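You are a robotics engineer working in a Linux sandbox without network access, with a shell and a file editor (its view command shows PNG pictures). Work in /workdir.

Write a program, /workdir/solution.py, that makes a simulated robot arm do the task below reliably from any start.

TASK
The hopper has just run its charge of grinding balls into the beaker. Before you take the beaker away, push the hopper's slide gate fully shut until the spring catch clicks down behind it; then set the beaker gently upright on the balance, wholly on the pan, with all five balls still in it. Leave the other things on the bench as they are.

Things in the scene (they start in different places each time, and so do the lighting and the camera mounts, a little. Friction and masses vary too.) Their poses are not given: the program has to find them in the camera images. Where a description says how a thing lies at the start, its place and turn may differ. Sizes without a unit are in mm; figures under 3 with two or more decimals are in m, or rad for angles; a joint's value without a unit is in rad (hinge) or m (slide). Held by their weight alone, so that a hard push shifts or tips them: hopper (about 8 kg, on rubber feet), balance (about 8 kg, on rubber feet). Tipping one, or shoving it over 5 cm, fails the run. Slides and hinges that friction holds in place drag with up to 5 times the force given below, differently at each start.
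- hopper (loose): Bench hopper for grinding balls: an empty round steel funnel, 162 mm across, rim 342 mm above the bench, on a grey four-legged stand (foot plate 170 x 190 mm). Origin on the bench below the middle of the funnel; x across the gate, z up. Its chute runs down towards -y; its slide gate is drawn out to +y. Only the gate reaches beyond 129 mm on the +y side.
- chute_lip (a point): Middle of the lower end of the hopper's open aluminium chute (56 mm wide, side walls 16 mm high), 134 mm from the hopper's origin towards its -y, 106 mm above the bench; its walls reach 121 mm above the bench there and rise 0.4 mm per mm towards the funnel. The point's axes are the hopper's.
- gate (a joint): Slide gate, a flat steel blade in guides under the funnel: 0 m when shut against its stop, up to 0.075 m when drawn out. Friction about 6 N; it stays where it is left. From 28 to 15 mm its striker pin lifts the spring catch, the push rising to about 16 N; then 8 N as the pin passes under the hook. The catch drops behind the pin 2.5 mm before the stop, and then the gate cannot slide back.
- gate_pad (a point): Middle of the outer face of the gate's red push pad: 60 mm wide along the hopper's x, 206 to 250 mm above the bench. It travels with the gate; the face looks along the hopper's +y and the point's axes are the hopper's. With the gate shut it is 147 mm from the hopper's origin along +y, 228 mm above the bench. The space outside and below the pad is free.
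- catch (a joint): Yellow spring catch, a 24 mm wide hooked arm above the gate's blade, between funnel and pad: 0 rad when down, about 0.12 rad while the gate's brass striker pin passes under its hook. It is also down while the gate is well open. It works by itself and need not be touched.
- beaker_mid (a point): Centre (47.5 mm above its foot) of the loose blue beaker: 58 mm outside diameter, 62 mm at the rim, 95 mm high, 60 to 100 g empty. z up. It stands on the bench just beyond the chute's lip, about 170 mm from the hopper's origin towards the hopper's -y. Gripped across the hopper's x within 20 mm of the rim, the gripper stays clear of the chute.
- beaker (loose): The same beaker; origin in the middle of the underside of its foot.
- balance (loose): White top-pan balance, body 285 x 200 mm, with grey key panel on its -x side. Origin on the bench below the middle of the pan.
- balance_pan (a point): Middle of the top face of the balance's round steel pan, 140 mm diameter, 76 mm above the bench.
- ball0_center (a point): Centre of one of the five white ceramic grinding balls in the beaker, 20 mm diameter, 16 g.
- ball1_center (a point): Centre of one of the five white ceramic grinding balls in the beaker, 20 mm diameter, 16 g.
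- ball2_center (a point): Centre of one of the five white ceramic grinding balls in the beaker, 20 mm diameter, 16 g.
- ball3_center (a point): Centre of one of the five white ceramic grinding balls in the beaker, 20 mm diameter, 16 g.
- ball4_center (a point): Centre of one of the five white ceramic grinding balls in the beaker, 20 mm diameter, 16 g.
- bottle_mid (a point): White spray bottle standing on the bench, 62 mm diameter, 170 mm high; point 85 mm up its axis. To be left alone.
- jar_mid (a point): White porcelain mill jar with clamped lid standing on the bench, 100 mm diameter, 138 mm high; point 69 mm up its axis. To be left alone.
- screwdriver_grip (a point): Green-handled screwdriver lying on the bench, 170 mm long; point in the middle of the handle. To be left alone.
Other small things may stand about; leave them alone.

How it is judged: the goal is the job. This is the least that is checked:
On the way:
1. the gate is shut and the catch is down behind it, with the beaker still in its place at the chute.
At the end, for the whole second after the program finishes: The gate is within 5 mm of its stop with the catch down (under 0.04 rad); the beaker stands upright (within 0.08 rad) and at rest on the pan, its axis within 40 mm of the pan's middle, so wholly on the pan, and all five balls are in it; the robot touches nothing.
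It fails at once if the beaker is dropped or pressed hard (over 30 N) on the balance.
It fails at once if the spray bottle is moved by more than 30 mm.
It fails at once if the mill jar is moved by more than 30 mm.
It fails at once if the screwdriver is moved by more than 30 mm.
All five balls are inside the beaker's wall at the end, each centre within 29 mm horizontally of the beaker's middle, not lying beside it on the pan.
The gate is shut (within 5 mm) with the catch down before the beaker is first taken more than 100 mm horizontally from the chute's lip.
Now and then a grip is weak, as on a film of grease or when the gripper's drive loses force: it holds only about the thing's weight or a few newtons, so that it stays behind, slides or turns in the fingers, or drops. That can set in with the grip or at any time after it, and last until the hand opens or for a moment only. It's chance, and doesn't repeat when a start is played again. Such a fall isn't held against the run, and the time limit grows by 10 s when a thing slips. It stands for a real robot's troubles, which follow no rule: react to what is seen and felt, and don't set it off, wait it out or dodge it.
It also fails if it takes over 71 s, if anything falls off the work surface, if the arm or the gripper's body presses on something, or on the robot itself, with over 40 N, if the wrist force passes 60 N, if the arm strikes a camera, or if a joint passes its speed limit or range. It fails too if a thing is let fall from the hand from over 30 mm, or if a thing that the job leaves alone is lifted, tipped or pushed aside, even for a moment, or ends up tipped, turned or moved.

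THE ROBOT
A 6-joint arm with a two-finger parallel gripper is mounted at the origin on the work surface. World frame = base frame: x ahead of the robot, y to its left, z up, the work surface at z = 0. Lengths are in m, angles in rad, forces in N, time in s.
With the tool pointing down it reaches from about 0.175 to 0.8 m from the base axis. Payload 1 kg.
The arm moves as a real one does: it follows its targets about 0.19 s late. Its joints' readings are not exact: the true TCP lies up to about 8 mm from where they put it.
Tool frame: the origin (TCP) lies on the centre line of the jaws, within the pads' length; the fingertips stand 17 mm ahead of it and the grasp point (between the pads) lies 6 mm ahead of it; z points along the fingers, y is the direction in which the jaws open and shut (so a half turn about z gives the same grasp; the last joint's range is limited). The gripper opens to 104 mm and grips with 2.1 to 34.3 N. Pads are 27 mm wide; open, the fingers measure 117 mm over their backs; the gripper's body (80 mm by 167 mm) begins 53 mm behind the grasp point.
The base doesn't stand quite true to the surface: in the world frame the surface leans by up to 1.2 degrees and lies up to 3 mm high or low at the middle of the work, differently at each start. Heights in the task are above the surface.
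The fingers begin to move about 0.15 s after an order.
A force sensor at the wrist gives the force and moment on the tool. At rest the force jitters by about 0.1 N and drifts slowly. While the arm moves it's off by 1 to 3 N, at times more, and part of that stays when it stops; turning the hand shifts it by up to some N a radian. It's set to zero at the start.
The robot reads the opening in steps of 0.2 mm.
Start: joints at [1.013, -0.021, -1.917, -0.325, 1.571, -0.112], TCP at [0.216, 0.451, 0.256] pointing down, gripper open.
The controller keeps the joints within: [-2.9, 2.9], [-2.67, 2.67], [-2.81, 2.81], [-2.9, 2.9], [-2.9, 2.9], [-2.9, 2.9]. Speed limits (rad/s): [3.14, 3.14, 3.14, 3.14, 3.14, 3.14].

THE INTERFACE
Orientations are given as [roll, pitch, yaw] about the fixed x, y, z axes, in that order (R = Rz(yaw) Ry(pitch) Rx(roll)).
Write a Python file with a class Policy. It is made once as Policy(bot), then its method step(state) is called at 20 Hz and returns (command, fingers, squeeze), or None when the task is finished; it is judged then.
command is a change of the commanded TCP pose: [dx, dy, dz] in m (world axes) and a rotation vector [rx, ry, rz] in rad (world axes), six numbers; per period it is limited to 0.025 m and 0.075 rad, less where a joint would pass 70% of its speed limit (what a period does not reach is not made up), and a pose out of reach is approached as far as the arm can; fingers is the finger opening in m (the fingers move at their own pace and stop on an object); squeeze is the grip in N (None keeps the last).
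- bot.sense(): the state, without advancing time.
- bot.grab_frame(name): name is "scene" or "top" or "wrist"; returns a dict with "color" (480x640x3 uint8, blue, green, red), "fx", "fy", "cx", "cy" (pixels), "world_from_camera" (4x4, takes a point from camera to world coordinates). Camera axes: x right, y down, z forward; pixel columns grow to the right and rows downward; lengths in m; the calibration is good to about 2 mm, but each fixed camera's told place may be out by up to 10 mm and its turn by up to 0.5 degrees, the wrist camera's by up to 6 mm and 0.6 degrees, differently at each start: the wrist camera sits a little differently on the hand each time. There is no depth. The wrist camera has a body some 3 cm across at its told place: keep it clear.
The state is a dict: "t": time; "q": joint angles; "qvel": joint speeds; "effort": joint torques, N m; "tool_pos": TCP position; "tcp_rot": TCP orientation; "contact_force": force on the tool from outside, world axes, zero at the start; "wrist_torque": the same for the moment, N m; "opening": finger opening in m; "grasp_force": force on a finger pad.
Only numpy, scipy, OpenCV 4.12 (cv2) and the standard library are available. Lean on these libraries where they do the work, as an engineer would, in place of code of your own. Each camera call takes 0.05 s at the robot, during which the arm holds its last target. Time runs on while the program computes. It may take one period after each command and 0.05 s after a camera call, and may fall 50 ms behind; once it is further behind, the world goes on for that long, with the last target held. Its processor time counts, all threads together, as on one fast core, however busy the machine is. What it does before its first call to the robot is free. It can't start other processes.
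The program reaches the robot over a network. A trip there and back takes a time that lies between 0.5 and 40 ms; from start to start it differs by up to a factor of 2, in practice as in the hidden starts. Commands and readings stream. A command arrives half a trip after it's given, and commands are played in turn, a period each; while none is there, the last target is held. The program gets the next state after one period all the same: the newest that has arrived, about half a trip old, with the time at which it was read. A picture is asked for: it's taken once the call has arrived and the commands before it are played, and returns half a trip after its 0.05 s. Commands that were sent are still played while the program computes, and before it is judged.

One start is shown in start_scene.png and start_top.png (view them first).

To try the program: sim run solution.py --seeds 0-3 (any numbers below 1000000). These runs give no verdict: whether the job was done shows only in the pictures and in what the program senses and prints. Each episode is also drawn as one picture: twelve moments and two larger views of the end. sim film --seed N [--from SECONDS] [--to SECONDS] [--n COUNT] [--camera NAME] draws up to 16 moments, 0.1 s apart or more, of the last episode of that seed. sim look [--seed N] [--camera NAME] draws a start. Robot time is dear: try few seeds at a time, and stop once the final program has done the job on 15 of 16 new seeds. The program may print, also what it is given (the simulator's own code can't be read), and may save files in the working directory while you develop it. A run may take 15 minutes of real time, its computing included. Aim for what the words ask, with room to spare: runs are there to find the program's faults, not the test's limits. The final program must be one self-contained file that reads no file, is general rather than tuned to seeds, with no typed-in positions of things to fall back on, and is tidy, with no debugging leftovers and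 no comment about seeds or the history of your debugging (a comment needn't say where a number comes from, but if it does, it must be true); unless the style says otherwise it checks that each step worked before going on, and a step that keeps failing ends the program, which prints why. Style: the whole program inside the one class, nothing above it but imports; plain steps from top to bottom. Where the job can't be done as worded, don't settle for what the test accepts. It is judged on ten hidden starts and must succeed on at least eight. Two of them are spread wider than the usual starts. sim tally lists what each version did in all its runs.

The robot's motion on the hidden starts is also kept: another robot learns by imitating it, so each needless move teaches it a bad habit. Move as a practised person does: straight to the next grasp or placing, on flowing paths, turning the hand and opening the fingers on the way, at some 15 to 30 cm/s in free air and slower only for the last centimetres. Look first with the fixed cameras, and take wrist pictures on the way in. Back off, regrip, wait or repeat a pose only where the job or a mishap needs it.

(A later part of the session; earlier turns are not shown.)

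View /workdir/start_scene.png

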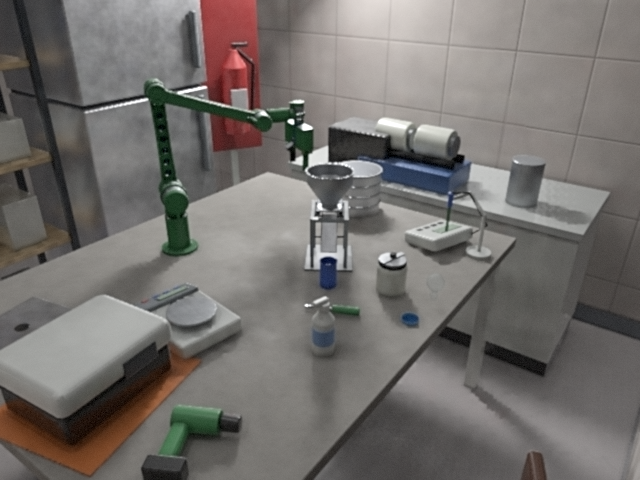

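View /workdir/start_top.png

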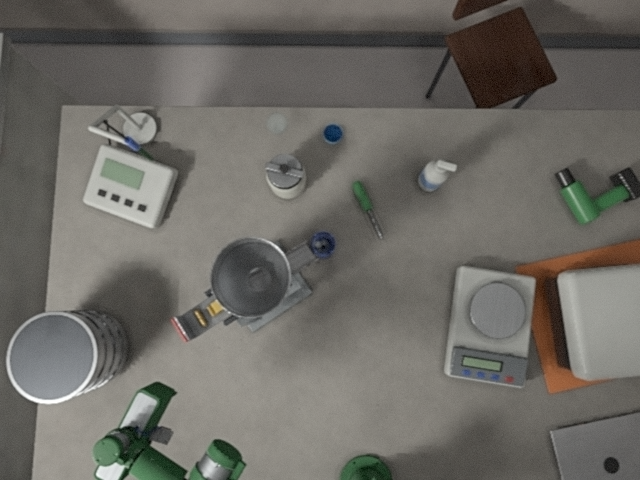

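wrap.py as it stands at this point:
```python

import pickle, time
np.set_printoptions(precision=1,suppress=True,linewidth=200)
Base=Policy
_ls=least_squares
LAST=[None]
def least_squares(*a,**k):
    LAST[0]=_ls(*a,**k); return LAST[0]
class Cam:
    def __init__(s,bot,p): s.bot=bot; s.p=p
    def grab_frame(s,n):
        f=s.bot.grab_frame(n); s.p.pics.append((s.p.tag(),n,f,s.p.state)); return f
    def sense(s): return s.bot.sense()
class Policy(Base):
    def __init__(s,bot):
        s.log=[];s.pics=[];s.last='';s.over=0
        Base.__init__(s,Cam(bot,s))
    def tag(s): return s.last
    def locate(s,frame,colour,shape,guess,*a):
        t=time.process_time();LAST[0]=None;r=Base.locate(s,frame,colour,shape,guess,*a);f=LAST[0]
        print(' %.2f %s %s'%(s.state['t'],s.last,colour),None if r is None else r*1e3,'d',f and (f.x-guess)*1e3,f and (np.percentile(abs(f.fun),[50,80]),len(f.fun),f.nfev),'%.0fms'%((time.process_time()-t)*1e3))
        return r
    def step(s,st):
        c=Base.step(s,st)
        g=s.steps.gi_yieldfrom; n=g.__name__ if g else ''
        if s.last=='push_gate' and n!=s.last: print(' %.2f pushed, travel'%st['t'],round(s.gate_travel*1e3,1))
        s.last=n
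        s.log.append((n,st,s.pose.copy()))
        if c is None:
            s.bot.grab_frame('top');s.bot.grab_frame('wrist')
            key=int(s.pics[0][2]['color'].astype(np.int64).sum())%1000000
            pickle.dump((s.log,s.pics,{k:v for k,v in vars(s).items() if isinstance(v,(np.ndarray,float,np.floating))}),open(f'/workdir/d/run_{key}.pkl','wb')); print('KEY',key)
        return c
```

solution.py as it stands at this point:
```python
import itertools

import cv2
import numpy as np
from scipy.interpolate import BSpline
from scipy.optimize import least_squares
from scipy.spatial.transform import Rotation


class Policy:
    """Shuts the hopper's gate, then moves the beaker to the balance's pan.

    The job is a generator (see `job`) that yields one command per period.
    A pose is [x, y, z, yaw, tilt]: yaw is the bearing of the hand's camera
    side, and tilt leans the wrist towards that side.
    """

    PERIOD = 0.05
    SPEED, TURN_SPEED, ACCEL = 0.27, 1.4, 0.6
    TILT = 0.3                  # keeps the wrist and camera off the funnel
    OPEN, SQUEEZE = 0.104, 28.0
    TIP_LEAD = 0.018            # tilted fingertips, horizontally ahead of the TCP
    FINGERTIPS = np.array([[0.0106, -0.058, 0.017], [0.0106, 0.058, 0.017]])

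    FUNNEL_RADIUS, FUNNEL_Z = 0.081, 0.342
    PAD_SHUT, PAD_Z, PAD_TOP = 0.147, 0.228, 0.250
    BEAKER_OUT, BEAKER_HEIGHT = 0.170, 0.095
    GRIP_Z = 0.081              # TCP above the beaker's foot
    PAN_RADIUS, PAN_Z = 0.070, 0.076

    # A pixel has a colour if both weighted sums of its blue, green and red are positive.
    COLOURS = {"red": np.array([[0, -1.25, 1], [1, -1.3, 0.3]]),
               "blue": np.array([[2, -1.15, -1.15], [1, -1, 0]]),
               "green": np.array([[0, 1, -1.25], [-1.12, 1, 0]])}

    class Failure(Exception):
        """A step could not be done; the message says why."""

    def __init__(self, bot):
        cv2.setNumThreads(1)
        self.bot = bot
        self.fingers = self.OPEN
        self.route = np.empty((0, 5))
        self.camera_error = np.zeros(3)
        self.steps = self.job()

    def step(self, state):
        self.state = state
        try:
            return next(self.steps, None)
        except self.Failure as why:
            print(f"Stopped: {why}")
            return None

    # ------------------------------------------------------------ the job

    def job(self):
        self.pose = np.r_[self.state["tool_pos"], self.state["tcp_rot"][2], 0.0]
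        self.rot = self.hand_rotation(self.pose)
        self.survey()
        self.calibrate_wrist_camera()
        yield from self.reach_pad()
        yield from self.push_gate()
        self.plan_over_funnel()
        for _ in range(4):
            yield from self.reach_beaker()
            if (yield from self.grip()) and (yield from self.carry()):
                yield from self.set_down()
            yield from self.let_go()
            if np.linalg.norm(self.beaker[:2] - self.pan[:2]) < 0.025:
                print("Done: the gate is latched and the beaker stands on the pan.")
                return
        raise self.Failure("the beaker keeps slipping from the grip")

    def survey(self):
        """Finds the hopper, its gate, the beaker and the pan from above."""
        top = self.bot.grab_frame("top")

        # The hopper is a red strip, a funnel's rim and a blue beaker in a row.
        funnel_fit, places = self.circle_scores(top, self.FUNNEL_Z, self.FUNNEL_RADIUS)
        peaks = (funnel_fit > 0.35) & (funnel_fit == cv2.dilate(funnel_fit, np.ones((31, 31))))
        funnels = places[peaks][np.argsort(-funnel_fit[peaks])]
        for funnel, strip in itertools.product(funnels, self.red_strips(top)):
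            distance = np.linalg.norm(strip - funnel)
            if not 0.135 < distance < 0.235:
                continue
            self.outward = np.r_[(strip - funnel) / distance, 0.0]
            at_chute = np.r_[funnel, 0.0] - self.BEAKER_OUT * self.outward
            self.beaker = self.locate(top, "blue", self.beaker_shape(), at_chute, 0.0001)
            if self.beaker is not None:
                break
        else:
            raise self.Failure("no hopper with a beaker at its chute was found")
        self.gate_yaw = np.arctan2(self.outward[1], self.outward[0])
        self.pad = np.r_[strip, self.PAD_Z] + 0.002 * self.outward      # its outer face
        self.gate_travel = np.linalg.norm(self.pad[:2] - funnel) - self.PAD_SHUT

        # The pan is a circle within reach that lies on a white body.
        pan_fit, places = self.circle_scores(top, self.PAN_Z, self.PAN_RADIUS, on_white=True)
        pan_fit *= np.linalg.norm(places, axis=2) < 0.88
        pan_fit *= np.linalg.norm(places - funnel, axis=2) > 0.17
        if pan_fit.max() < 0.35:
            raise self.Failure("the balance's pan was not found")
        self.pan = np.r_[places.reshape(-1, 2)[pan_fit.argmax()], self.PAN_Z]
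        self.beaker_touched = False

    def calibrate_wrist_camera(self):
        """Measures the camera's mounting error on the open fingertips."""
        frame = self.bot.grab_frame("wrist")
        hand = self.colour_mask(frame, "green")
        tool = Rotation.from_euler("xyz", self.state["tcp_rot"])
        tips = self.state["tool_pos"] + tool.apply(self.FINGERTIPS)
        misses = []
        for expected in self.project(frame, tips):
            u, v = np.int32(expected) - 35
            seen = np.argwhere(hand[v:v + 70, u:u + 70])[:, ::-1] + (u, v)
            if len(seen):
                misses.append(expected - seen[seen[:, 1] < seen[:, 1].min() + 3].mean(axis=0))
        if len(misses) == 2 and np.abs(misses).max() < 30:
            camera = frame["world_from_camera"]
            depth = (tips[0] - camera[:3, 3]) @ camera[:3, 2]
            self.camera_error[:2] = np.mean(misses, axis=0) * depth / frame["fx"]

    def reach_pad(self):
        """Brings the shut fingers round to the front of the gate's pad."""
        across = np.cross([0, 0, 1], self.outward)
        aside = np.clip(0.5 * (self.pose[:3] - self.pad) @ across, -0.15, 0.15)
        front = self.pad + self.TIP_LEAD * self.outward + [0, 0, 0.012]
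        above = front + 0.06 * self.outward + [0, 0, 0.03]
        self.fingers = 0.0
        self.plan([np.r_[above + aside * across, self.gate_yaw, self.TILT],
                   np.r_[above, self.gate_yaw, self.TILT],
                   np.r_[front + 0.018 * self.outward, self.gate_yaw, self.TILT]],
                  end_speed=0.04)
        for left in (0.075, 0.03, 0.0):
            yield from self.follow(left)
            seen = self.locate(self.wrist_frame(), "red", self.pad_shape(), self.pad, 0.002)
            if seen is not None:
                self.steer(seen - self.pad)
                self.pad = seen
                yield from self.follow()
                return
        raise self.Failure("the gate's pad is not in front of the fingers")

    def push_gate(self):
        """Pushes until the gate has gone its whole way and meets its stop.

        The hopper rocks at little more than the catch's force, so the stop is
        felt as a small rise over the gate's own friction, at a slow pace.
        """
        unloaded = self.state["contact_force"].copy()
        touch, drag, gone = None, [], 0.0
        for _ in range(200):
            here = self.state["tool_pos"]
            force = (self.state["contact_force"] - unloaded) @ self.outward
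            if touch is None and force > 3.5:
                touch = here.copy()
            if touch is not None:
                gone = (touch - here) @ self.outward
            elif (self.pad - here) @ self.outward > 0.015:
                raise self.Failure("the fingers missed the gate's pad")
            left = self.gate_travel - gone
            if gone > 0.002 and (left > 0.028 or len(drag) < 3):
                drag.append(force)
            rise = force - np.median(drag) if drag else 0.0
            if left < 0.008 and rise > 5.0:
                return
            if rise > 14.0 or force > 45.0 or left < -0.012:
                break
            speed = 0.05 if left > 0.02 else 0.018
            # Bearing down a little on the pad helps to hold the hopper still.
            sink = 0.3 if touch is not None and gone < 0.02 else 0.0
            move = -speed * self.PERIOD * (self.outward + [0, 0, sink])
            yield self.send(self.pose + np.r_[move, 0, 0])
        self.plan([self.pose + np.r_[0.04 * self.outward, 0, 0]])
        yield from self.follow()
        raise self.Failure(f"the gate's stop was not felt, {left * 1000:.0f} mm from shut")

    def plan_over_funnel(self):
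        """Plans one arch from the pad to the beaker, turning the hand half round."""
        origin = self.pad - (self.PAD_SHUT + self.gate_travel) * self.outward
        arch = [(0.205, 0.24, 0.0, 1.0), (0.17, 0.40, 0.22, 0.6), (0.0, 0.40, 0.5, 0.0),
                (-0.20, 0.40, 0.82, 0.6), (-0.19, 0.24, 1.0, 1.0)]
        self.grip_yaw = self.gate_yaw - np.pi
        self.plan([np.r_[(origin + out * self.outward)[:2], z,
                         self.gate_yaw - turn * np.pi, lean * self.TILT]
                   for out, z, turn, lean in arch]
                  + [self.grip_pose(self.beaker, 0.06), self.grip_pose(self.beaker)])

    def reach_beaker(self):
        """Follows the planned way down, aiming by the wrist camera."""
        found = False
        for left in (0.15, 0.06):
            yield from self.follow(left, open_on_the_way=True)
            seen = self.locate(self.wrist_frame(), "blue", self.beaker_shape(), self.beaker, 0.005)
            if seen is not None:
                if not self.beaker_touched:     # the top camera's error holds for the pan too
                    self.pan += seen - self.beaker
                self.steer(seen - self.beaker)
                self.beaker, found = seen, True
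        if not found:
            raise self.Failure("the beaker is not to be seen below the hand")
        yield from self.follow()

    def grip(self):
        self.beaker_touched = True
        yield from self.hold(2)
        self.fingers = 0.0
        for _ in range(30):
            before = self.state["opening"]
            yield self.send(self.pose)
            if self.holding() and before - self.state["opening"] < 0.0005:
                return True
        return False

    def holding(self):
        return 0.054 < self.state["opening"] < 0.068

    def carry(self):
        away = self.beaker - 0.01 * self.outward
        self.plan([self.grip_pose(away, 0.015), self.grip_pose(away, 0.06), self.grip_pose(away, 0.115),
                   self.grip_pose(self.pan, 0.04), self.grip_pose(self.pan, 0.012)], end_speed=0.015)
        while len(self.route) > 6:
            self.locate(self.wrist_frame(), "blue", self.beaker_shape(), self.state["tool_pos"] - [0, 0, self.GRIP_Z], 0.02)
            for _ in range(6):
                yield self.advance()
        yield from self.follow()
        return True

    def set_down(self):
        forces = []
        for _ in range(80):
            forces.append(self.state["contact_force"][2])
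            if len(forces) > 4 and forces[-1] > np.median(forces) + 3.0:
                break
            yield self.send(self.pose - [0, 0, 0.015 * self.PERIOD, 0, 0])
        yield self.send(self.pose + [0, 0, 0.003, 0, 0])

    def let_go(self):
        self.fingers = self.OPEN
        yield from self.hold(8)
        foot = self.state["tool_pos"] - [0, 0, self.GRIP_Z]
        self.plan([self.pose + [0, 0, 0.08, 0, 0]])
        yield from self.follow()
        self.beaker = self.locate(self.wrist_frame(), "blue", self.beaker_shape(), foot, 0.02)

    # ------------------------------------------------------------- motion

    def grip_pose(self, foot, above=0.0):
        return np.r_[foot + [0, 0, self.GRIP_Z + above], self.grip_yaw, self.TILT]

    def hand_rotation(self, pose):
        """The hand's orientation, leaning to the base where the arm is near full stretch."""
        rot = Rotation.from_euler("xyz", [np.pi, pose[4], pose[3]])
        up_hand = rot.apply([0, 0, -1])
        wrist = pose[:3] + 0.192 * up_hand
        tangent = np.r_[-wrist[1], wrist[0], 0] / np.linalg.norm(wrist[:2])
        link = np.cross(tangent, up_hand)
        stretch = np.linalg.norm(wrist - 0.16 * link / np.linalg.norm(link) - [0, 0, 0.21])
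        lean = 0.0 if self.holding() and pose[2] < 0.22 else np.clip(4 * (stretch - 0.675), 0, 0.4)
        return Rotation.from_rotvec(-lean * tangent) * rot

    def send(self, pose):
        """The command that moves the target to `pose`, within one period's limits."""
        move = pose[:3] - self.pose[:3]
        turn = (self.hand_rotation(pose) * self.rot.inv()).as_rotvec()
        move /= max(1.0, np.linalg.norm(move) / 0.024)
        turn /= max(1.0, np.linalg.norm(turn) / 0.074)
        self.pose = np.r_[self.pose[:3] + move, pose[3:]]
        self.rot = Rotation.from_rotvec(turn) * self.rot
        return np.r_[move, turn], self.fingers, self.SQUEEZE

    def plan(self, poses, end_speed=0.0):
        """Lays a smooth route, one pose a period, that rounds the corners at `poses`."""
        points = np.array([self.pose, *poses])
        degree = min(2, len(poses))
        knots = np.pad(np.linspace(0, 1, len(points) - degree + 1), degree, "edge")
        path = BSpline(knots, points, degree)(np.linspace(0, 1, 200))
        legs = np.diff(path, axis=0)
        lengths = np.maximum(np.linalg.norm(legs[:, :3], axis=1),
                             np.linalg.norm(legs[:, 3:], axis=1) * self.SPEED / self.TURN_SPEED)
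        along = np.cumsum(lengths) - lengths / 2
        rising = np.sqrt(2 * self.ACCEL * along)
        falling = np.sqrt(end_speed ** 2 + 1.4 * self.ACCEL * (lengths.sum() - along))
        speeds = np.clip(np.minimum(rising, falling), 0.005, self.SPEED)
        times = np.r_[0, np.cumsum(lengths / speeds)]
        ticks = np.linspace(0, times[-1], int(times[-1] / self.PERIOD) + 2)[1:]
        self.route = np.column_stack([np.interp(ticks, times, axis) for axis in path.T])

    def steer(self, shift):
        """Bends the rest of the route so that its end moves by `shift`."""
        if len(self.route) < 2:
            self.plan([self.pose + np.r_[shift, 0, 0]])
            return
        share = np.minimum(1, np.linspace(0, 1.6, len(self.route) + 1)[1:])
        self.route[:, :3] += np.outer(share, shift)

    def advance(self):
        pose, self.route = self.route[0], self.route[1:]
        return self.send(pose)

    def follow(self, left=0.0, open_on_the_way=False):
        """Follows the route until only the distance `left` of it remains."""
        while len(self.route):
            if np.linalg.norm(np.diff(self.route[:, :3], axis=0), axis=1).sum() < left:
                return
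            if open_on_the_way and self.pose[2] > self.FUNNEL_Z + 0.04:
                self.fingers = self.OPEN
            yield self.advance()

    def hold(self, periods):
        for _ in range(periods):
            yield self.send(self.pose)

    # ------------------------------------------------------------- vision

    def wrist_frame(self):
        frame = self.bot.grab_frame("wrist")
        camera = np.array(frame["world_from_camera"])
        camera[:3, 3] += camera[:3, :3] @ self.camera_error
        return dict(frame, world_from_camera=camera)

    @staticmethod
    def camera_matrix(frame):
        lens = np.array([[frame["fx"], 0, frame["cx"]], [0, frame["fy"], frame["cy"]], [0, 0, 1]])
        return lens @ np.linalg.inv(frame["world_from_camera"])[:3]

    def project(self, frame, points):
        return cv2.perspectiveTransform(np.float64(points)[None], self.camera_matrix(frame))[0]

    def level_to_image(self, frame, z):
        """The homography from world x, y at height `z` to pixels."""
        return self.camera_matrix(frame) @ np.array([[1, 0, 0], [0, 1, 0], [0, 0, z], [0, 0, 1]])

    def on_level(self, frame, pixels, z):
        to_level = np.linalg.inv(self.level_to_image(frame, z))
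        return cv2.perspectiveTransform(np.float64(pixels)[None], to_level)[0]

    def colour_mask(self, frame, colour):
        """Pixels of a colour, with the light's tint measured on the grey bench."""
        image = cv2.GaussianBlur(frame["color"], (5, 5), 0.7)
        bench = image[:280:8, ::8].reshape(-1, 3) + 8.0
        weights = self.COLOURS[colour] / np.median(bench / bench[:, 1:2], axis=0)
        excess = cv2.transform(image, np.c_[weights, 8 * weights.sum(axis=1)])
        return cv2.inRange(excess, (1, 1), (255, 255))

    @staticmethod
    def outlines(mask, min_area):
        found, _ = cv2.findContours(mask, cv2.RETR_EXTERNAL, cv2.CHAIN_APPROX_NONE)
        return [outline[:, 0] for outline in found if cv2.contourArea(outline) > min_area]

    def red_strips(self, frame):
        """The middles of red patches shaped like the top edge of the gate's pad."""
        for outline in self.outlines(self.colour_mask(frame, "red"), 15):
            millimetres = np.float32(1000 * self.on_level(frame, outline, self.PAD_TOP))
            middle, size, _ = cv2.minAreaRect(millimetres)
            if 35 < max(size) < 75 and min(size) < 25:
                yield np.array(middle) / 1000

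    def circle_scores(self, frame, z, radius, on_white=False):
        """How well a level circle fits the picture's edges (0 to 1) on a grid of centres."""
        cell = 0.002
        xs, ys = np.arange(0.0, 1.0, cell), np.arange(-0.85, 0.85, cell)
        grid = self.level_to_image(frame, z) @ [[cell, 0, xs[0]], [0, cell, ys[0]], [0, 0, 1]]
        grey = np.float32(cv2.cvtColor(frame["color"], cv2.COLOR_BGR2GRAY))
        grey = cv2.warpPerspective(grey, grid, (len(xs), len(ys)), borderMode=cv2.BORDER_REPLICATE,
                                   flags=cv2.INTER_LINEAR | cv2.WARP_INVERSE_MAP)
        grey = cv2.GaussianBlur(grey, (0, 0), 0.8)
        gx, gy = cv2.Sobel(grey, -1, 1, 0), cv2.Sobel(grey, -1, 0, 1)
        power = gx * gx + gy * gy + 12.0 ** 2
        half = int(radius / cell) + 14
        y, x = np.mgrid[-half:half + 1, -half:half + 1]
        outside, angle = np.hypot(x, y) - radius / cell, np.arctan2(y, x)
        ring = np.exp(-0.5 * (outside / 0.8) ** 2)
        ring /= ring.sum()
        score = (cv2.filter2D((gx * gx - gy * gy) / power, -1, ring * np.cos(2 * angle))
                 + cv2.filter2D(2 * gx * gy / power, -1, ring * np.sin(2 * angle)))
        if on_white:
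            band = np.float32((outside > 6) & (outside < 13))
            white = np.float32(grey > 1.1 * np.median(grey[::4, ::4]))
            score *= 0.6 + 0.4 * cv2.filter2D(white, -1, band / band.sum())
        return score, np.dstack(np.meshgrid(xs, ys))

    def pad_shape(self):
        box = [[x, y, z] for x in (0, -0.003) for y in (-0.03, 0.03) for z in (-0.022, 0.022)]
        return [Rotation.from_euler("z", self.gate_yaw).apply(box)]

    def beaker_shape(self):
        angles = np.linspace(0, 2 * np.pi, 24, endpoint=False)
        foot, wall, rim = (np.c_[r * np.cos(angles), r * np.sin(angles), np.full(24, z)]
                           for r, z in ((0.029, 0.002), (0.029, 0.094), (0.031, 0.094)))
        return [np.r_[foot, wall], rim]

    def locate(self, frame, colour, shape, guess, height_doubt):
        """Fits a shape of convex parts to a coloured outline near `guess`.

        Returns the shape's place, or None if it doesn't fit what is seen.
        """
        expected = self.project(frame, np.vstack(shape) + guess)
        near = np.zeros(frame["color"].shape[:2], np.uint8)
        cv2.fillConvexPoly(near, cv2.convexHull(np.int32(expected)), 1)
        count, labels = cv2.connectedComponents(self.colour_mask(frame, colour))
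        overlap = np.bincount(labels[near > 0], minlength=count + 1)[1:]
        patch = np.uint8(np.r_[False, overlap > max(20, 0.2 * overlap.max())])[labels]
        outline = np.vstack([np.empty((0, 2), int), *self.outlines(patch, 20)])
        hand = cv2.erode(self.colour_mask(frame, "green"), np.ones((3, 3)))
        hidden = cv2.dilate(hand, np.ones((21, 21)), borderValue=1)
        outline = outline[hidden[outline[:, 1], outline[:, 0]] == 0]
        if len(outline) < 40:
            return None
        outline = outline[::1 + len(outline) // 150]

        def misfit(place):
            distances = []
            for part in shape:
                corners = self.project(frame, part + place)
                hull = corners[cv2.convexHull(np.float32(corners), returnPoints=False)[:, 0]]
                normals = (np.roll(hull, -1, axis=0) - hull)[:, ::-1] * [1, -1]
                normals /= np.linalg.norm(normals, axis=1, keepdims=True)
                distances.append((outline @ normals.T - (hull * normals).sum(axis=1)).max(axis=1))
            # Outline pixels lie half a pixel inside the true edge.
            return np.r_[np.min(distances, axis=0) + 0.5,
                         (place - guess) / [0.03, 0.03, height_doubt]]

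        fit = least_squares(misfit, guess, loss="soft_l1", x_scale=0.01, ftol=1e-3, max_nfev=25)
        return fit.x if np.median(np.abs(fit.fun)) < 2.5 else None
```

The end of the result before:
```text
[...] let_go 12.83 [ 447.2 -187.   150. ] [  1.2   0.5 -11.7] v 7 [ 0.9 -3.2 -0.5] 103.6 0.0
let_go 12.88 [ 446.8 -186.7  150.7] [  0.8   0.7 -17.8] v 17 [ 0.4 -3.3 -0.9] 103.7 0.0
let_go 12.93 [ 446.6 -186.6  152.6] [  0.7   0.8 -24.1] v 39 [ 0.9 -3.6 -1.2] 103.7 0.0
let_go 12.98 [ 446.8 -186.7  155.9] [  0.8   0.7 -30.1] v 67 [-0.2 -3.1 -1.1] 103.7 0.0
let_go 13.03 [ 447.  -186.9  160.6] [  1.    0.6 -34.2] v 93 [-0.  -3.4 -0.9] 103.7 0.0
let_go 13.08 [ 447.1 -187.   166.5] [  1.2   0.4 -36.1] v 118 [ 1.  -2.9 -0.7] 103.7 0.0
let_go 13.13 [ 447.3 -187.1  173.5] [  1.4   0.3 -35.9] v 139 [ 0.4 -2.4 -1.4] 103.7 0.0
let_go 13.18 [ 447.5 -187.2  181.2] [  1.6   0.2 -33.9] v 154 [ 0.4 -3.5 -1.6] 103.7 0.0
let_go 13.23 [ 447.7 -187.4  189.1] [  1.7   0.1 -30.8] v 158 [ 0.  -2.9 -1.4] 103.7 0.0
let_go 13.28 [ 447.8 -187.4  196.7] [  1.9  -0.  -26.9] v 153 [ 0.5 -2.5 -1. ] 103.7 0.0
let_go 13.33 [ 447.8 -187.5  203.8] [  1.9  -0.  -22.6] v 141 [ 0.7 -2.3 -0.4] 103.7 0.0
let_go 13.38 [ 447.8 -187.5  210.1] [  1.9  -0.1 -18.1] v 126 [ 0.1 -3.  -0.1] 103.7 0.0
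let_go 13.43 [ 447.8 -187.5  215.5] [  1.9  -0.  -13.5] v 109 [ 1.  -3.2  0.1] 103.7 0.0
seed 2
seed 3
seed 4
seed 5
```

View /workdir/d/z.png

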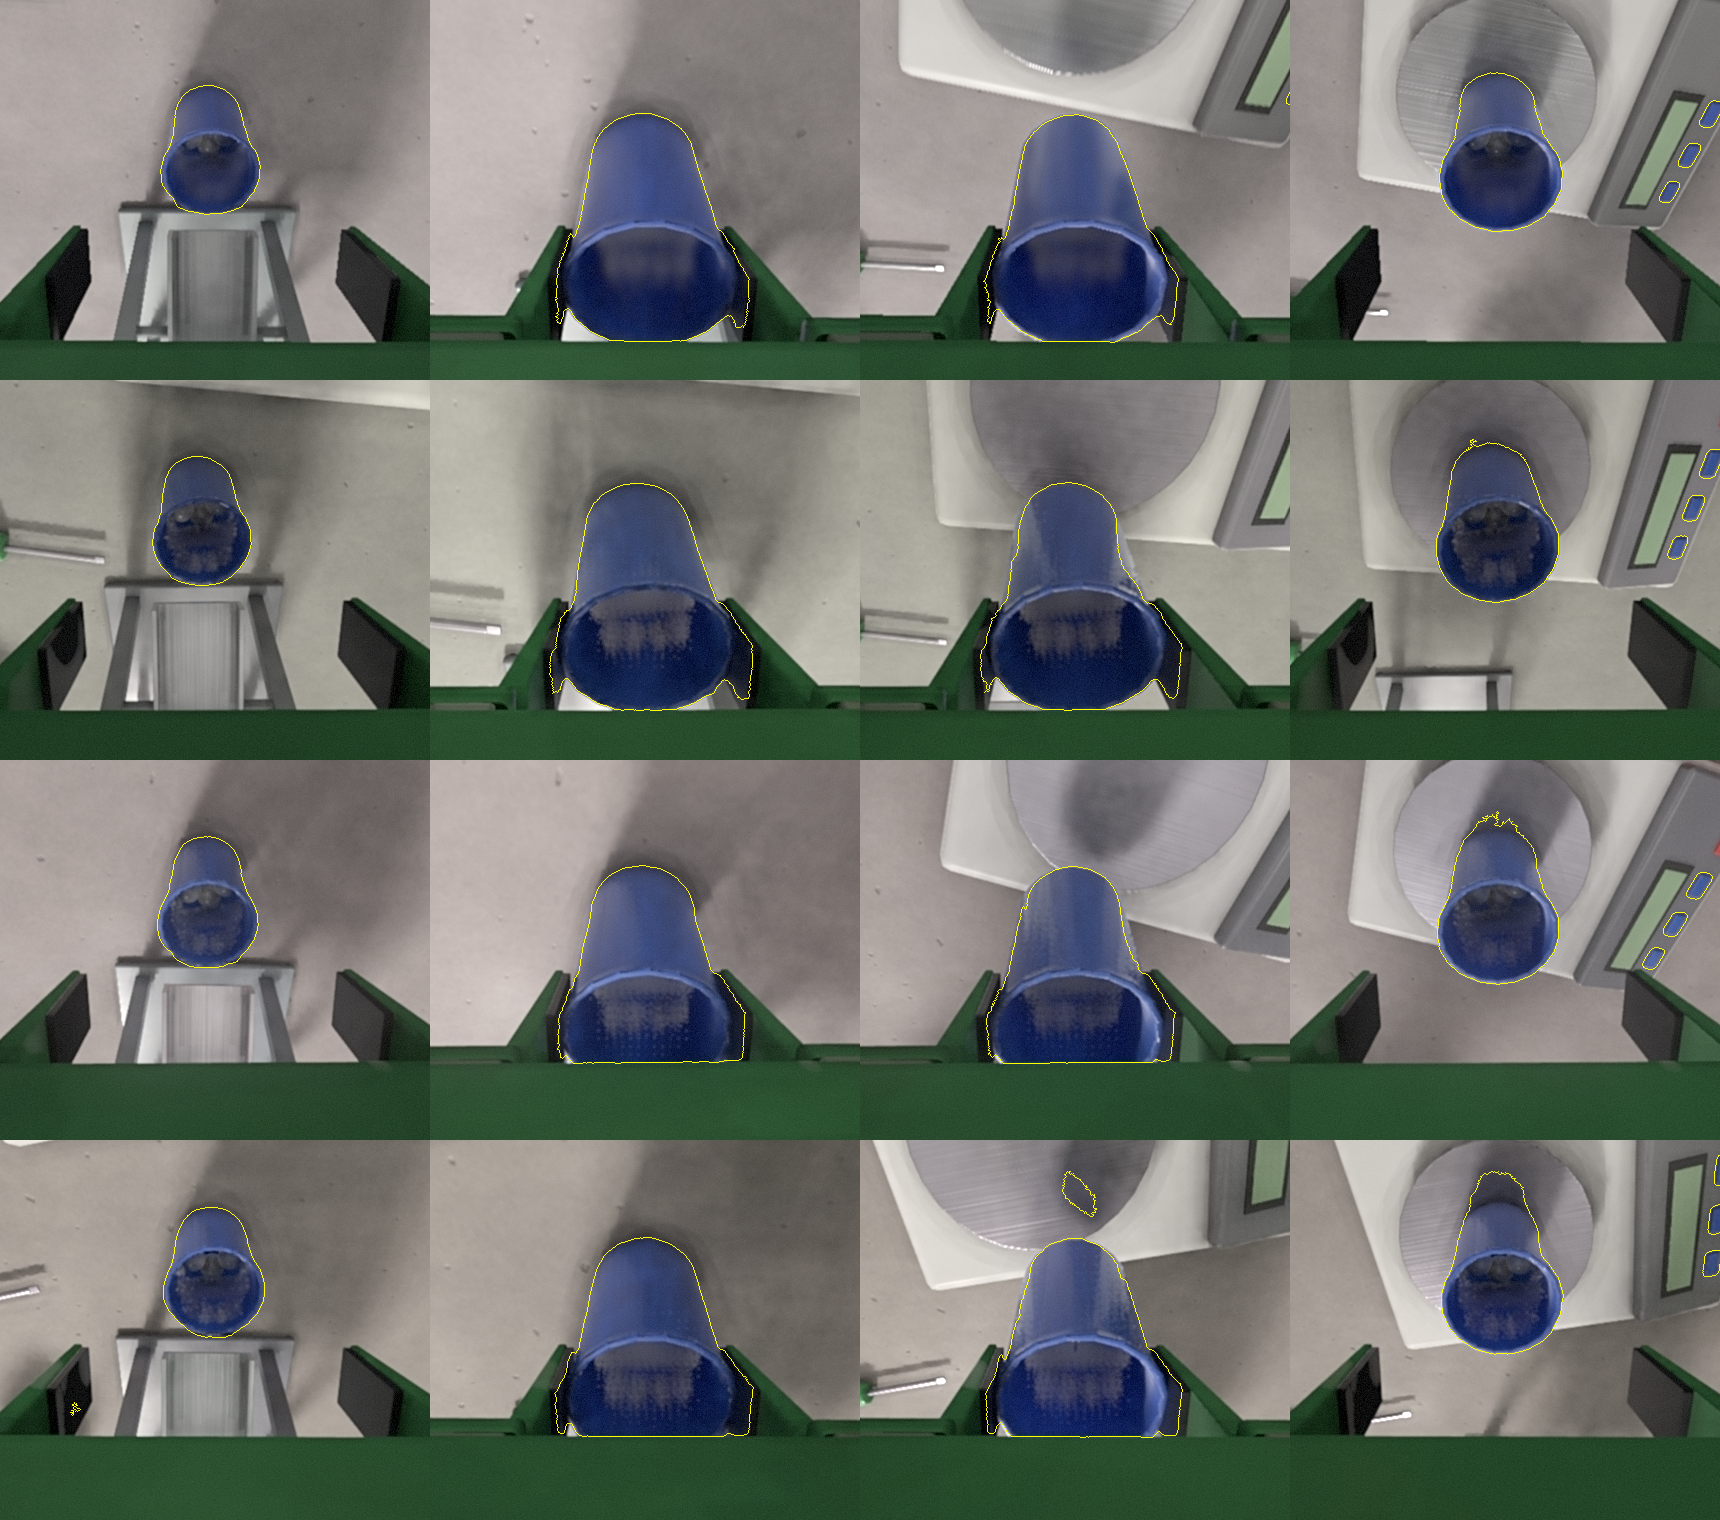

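```bash
cd /workdir; python3 - <<'E'
s=open('solution.py').read()
def cut(a,b,new):
    global s
    i=s.index(a);j=s.index(b,i);s=s[:i]+new+s[j:]
def rep(a,b):
    global s
    assert s.count(a)==1,a
    s=s.replace(a,b)
cut('        for _ in range(4):','    def survey','''        for attempt in range(4):
            if (yield from self.reach_beaker(attempt == 0)) and (yield from self.grip()):
                yield from self.carry()
                yield from self.set_down()
            yield from self.let_go()
            if np.linalg.norm(self.beaker - self.pan) < 0.03:
                print("Done: the gate is latched and the beaker stands on the pan.")
                return
            print("The beaker is not on the pan; taking it again.")
            self.plan([self.grip_pose(self.beaker, 0.07), self.grip_pose(self.beaker)])
        raise self.Failure("the beaker keeps slipping from the grip")

''')
rep('        self.beaker_touched = False\n','')
cut('        unloaded = self.state','        self.plan([self.pose + np.r_[0.04','''        free = [self.state["contact_force"] @ self.outward]
        touch, drag, height = None, [], self.pose[2]
        for _ in range(200):
            here = self.state["tool_pos"]
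            reading = self.state["contact_force"] @ self.outward
            force = reading - np.median(free)
            gone = 0.0 if touch is None else (touch - here) @ self.outward
            if force < 3.0 and gone < 0.015:
                touch, drag, gone = None, [], 0.0
                free.append(reading)
            elif touch is None:
                touch = here.copy()
            left = self.gate_travel - gone
            if gone > 0.002 and (left > 0.028 or len(drag) < 3):
                drag.append(force)
            friction = np.median(drag) if drag else force
            rise = force - friction
            if (left < 0.008 and rise > 5.0) or (left < 0.013 and rise > 12.0):
                return
            missed = touch is None and (self.pad - here) @ self.outward > 0.015
            if missed or rise > 15.0 or force > 45.0 or left < -0.012:
                break
            pace = 0.05 if left > 0.02 else 0.018
            pose = self.pose - np.r_[pace * self.PERIOD * self.outward, 0, 0]
            # Bearing down on the pad, the more the harder the push, holds the hopper still.
            pose[2] = np.clip(height - min(0.0007 * friction, 0.016), pose[2] - 0.0008, pose[2])
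            yield self.send(pose)
''')
cut('    def reach_beaker','    # ------------------------------------------------------------- motion','''    def reach_beaker(self, first):
        """Follows the planned way down, aiming by the wrist camera; false on a bump."""
        found = not first
        for left in (0.15, 0.06) if first else (0.06,):
            yield from self.follow(left)
            seen = self.find_beaker(self.wrist_frame(), self.beaker, 0.005)
            if seen is not None:
                if first:       # the top camera's error at the beaker holds for the pan too
                    self.pan += seen - self.beaker
                self.steer(seen - self.beaker)
                self.beaker, found = seen, True
        if not found:
            raise self.Failure("the beaker is not to be seen below the hand")
        unloaded = self.state["contact_force"][2]
        while len(self.route):
            if self.state["contact_force"][2] > unloaded + 10.0:
                print("The hand met something on its way to the beaker.")
                return False
            yield self.advance()
        return True

    def grip(self):
        """Shuts the fingers; true once they have come to rest on the beaker."""
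        self.fingers = 0.0
        for _ in range(30):
            before = self.state["opening"]
            yield self.send(self.pose)
            if self.holding() and before - self.state["opening"] < 0.0005:
                return True
        print("The fingers did not close on the beaker.")
        return False

    def carry(self):
        """Takes the beaker to just above the pan, or back to its place if it slips early."""
        rim = self.mark_rim()
        away = self.beaker - 0.01 * self.outward
        lift = [self.grip_pose(np.r_[away[:2], z])
                for z in np.linspace(away[2] + 0.015, self.pan[2] + 0.04, 3)]
        if np.linalg.norm(self.pan[:2]) > 0.7:      # so far out, the wrist must not lean outwards
            self.grip_yaw = min(self.grip_yaw, np.arctan2(self.pan[1], self.pan[0]) - np.pi / 2)
        self.plan([*lift, self.grip_pose(self.pan, 0.04), self.grip_pose(self.pan, 0.010)],
                  self.LANDING_SPEED)
        sag = allowed_for = 0.0
        for tick in itertools.count(1):
            if not (len(self.route) and self.holding()):
                return
            if tick % 9 == 0 and len(self.route) > 2:
                sag = self.rim_sag(*rim, sag)
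            weak = sag > 0.005 or self.state["grasp_force"] < 0.3 * self.SQUEEZE
            if weak and np.linalg.norm(self.pose[:2] - away[:2]) < 0.04:
                print("The grip is weak; putting the beaker back.")
                risen = max(self.state["tool_pos"][2] - self.beaker[2] - self.GRIP_Z, 0.0)
                self.plan([self.grip_pose(away, risen), self.grip_pose(away, min(risen, sag + 0.01))],
                          self.LANDING_SPEED)
                while len(self.route) and self.holding():
                    yield self.advance()
                return
            if sag > allowed_for + 0.003:
                self.steer(np.array([0, 0, sag - allowed_for]))
                allowed_for = sag
            yield self.advance()

    def set_down(self):
        """Lowers the beaker slowly until it is felt to stand."""
        forces, pressed = [], 0
        for _ in range(100):
            if not self.holding():
                print("The beaker has slipped out of the fingers.")
                return
            forces.append(self.state["contact_force"][2])
            height = self.state["tool_pos"][2]
            yield self.send(self.pose - [0, 0, self.LANDING_SPEED * self.PERIOD, 0, 0])
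            rise = self.state["contact_force"][2] - np.median(forces)
            pressed = pressed + 1 if rise > 2.5 else 0
            stalled = height - self.state["tool_pos"][2] < 0.0005
            if (pressed and stalled) or pressed > 5 or rise > 8.0:
                yield self.send(self.pose + [0, 0, 0.004, 0, 0])    # takes back the arm's lag
                return
        raise self.Failure("nothing was felt under the beaker")

    def let_go(self):
        """Opens the hand, rises clear and looks where the beaker stands."""
        below = self.state["tool_pos"] - [0, 0, self.GRIP_Z]
        self.fingers = self.OPEN
        for _ in range(20):
            if self.state["opening"] > 0.07:
                break
            yield self.send(self.pose)
        for rise in (0.08, 0.14):
            self.plan([np.r_[below[:2], min(below[2], self.pan[2]) + self.GRIP_Z + rise, self.pose[3:]]])
            yield from self.follow()
            frame = self.wrist_frame()
            for guess in (below, np.r_[below[:2], self.pan[2] - self.PAN_Z], self.beaker, self.pan):
                seen = self.find_beaker(frame, guess, 0.03)
                if seen is not None and -self.PAN_Z - 0.02 < seen[2] - self.pan[2] < 0.02:
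                    self.beaker, self.grip_yaw = seen, self.pose[3]
                    return
        raise self.Failure("the beaker is not seen standing upright")

''')
rep('''    def grip_pose(self''','''    def holding(self):
        return 0.054 < self.state["opening"] < 0.068

    def grip_pose(self''')
rep('''        lean = 0.0 if self.holding() and pose[2] < 0.22 else np.clip(4 * (stretch - 0.675), 0, 0.4)
''','''        lean = np.clip(4 * (stretch - 0.655), 0, 0.5)
        lean *= np.clip((pose[2] - 0.20) / 0.02, 0, 1)      # none at the heights of the carry
''')
rep('''[self.grip_pose(self.beaker, 0.06), self.grip_pose(self.beaker)])
''','''[self.grip_pose(self.beaker, 0.06), self.grip_pose(self.beaker)])
        while self.pose[2] < self.FUNNEL_Z + 0.04:
            yield self.advance()
        self.fingers = self.OPEN
''')
rep('        self.plan_over_funnel()','        yield from self.rise_over_funnel()')
rep('''    def plan_over_funnel(self):
        """Plans one arch''','''    def rise_over_funnel(self):
        """Sets out on one arch''')
rep(', open_on_the_way=False','')
cut('            if open_on_the_way','            yield self.advance()','')
cut('    def hold(self','    # ------------------------------------------------------------- vision','')
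rep('''    TILT = 0.3 ''','''    LANDING_SPEED = 0.02
    TILT = 0.3 ''')
rep('''        frame = self.bot.grab_frame("wrist")
        camera = np.array''','''        """A corrected wrist picture; the route makes up the period that it takes."""
        frame = self.bot.grab_frame("wrist")
        if len(self.route) > 4:
            self.route = np.vstack([self.route[:2].mean(axis=0), self.route[2:]])
        camera = np.array''')
rep('''               "green"''','''               "deep blue": np.array([[2, -1.25, -1.25], [1, -1, 0]]),
               "green"''')
rep('self.locate(top, "blue", self.beaker_shape(), at_chute, 0.0001)','self.find_beaker(top, at_chute, 0.0001)')
rep('self.locate(self.wrist_frame(), "red", self.pad_shape(), self.pad, 0.002)','self.find_pad(self.wrist_frame())')
cut('    def pad_shape','    def locate','''    def mark_rim(self):
        """A picture patch of the held beaker's near rim, where to seek it, and its metres per row."""
        frame = self.wrist_frame()
        near_rim = self.beaker + [0.03 * np.cos(self.pose[3]), 0.03 * np.sin(self.pose[3]),
                                  self.BEAKER_HEIGHT]
        pixel, lower = self.project(frame, [near_rim, near_rim - [0, 0, 0.015]])
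        u, v = np.clip(np.int32(pixel), 100, 420)
        window = np.s_[v - 85:v + 35, u - 55:u + 55]
        return frame["color"][v - 20:v + 20, u - 45:u + 45], window, 0.015 / (pixel[1] - lower[1])

    def rim_sag(self, patch, window, scale, last):
        """How far the beaker has slid down in the fingers since its rim was marked."""
        match = cv2.matchTemplate(self.wrist_frame()["color"][window], patch, cv2.TM_CCOEFF_NORMED)
        _, quality, _, (_, row) = cv2.minMaxLoc(match)
        return (65 - row) * scale if quality > 0.5 else last

    def find_pad(self, frame):
        box = [[x, y, z] for x in (0, -0.003) for y in (-0.03, 0.03) for z in (-0.022, 0.022)]
        shape = [Rotation.from_euler("z", self.gate_yaw).apply(box)]
        place, misfit = self.locate(frame, "red", shape, self.pad, 0.002)
        return place if misfit < 2.5 else None

    def find_beaker(self, frame, guess, height_doubt):
        """The foot of the upright beaker near `guess`, or None."""
        angles = np.linspace(0, 2 * np.pi, 24, endpoint=False)
        foot, wall, rim = (np.c_[r * np.cos(angles), r * np.sin(angles), np.full(24, z)]
                           for r, z in ((0.029, 0.002), (0.029, 0.094), (0.031, 0.094)))
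        # The deeper blue leaves out the beaker's reflections in steel.
        for colour, allowed in (("blue", 1.8), ("deep blue", 3.0)):
            place, misfit = self.locate(frame, colour, [np.r_[foot, wall], rim], guess, height_doubt)
            if misfit < allowed:
                return place
        return None

''')
rep("Returns the shape's place, or None if it doesn't fit what is seen.","Returns the shape's place and its median misfit in pixels.")
rep('''< 40:
            return None''','''< 40:
            return guess, np.inf''')
rep('return fit.x if np.median(np.abs(fit.fun)) < 2.5 else None','return fit.x, np.median(np.abs(fit.fun))')
open('solution.py','w').write(s)

s=open('wrap.py').read()
rep('None if r is None else r*1e3','r[0]*1e3')
rep('''    def step(s,st):
        c=Base.step(s,st)''','''    def rim_sag(s,*a):
        r=Base.rim_sag(s,*a)
        if abs(r)>.0015: print(' %.2f sag %.1f'%(s.state['t'],r*1e3))
        return r
    def step(s,st):
        g=s.steps.gi_yieldfrom
        if g and g.__name__=='push_gate': s.L=dict(g.gi_frame.f_locals)
        c=Base.step(s,st)''')
rep("round(s.gate_travel*1e3,1))","round(s.gate_travel*1e3,1),'left %.1f friction %.1f touch %.1f'%(s.L['left']*1e3,s.L['friction'],(s.L['touch']-s.pad)@s.outward*1e3))")
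open('wrap.py','w').write(s)
E
cat > kin.py <<'E'
# offline kinematic check of the planned routes over wide layouts
exec(open('solution.py').read())
np.set_printoptions(precision=3,suppress=True,linewidth=200)
def ik(p,rot):
    up=rot.apply([0,0,-1]);w=p+.192*up;q1=np.arctan2(w[1],w[0]);t=np.array([-np.sin(q1),np.cos(q1),0]);r=np.array([np.cos(q1),np.sin(q1),0])
    l=np.cross(t,up);l/=np.linalg.norm(l);j=w-.159*l;d=j-[0,0,.21];D=np.linalg.norm(d)
    q3=-np.arccos(min(1,(D*D-.351**2-.362**2)/(2*.351*.362)));q2=np.arctan2(d@r,d[2])+q3/2;q4=np.arctan2(l@r,l[2])-q2+q3
    x=rot.apply([1,0,0]);q6=-np.arctan2(np.cross(l,x)@up,l@x)
    e=np.array([0,0,.21])+.351*(r*np.sin(q2)+np.array([0,0,np.cos(q2)]))
    S=[(w,.035),((w+j)/2,.03),(j,.035),(j-.055*t,.04),(w-.05*up,.035)]+[(j+(e-j)*f,.025) for f in (.2,.4,.6)]
    S+=[(p+rot.apply([a,b,c]),0) for a in(-.04,.04) for b in(-.083,-.04,0,.04,.083) for c in(-.047,-.09,-.13)]+[(p+rot.apply([.068,-.009,-.13]),.02),(p+rot.apply([0,0,.01]),.016)]
    return np.array([q1,q2,q3,q4,np.arcsin(up@t),q6]),D,S
for x,y,psi in itertools.product((.40,.53,.66),(-.03,.3),(-.6,0,.65)):
    P=Policy(None);P.pose=np.r_[.216,.451,.256,1.127,0];P.rot=P.hand_rotation(P.pose)
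    P.gate_yaw=psi+np.pi/2;o=P.outward=np.array([-np.sin(psi),np.cos(psi),0]);H=np.array([x,y,0]);P.gate_travel=.06
    P.pad=H+.207*o+[0,0,.228];P.beaker=H-.17*o;P.wrist_frame=lambda:0;P.find_pad=lambda f:P.pad
    def G():
        yield from P.reach_pad();P.n=len(Q);P.plan([P.pose-np.r_[.08*o,0,0]]);yield from P.follow();yield from P.rise_over_funnel();yield from P.follow()
    Q=[];Ds=[];cl=[];pc=[]
    for _ in G():
        q,D,S=ik(P.pose[:3],P.rot);Q.append(q);Ds.append(D)
        cl.append(min(np.hypot(max(0,np.linalg.norm(c[:2]-H[:2])-.081),max(0,c[2]-.342))-r for c,r in S))
        d=P.pose[:3]-P.pad;pc.append(np.hypot(max(0,d@o),max(0,abs(np.cross(o,d)[2])-.03)))
    print(x,y,psi,'padr %.2f stretch %.3f clear %.3f padclear %.3f'%(np.linalg.norm(P.pad[:2]),max(Ds),min(cl),min(pc[:P.n])),abs(np.diff(Q,axis=0)).max(0)*20,abs(np.array(Q)).max(0)[[2,5]])
E
python3 kin.py
```

```text
0.4 -0.03 -0.6 padr 0.54 stretch 0.547 clear 0.032 padclear 0.036 [0.83  0.672 0.871 1.161 0.329 1.071] [2.58  1.494]
0.4 -0.03 0 padr 0.44 stretch 0.501 clear 0.032 padclear 0.036 [0.711 0.524 0.732 0.911 0.375 1.015] [2.184 1.11 ]
0.4 -0.03 0.65 padr 0.31 stretch 0.566 clear 0.009 padclear 0.036 [0.801 0.913 0.93  1.06  0.466 1.589] [2.42  1.731]
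0.4 0.3 -0.6 padr 0.70 stretch 0.657 clear 0.032 padclear 0.036 [0.422 1.198 1.737 1.564 0.288 1.288] [2.744 2.585]
0.4 0.3 0 padr 0.65 stretch 0.652 clear 0.032 padclear 0.036 [0.653 0.926 1.512 1.171 0.332 1.121] [2.42 1.76]
0.4 0.3 0.65 padr 0.54 stretch 0.554 clear 0.032 padclear 0.035 [0.567 0.368 0.758 0.912 0.464 1.173] [1.952 1.145]
0.53 -0.03 -0.6 padr 0.66 stretch 0.653 clear 0.032 padclear 0.036 [0.613 0.684 0.952 1.115 0.336 1.11 ] [2.267 1.68 ]
0.53 -0.03 0 padr 0.56 stretch 0.582 clear 0.032 padclear 0.036 [0.547 0.591 0.772 0.943 0.349 1.067] [1.897 1.212]
0.53 -0.03 0.65 padr 0.43 stretch 0.656 clear 0.018 padclear 0.036 [0.579 0.81  1.15  1.248 0.388 1.521] [2.201 1.884]
0.53 0.3 -0.6 padr 0.80 stretch 0.697 clear 0.012 padclear 0.036 [0.38  0.958 1.726 1.297 0.307 1.339] [2.385 2.467]
0.53 0.3 0 padr 0.73 stretch 0.658 clear 0.032 padclear 0.036 [0.527 0.927 1.565 1.082 0.34  1.122] [2.02  1.714]
0.53 0.3 0.65 padr 0.62 stretch 0.651 clear 0.032 padclear 0.036 [0.492 0.612 0.909 1.005 0.508 1.374] [1.891 1.336]
0.66 -0.03 -0.6 padr 0.79 stretch 0.664 clear 0.032 padclear 0.036 [0.494 0.744 1.261 1.09  0.341 1.138] [1.893 1.793]
0.66 -0.03 0 padr 0.68 stretch 0.656 clear 0.032 padclear 0.036 [0.496 0.671 1.064 1.011 0.356 1.099] [1.895 1.278]
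0.66 -0.03 0.65 padr 0.55 stretch 0.698 clear 0.026 padclear 0.036 [0.489 1.568 2.676 2.558 0.314 1.287] [1.917 1.968]
0.66 0.3 -0.6 padr 0.91 stretch 0.795 clear 0.008 padclear 0.036 [0.337 2.461 4.806 2.469 0.32  1.26 ] [1.987 2.403]
0.66 0.3 0 padr 0.83 stretch 0.681 clear 0.032 padclear 0.036 [0.438 0.933 1.592 1.086 0.342 1.134] [1.887 1.686]
0.66 0.3 0.65 padr 0.71 stretch 0.681 clear 0.032 padclear 0.036 [0.424 1.106 1.76  2.092 0.475 1.533] [1.891 1.483]
```

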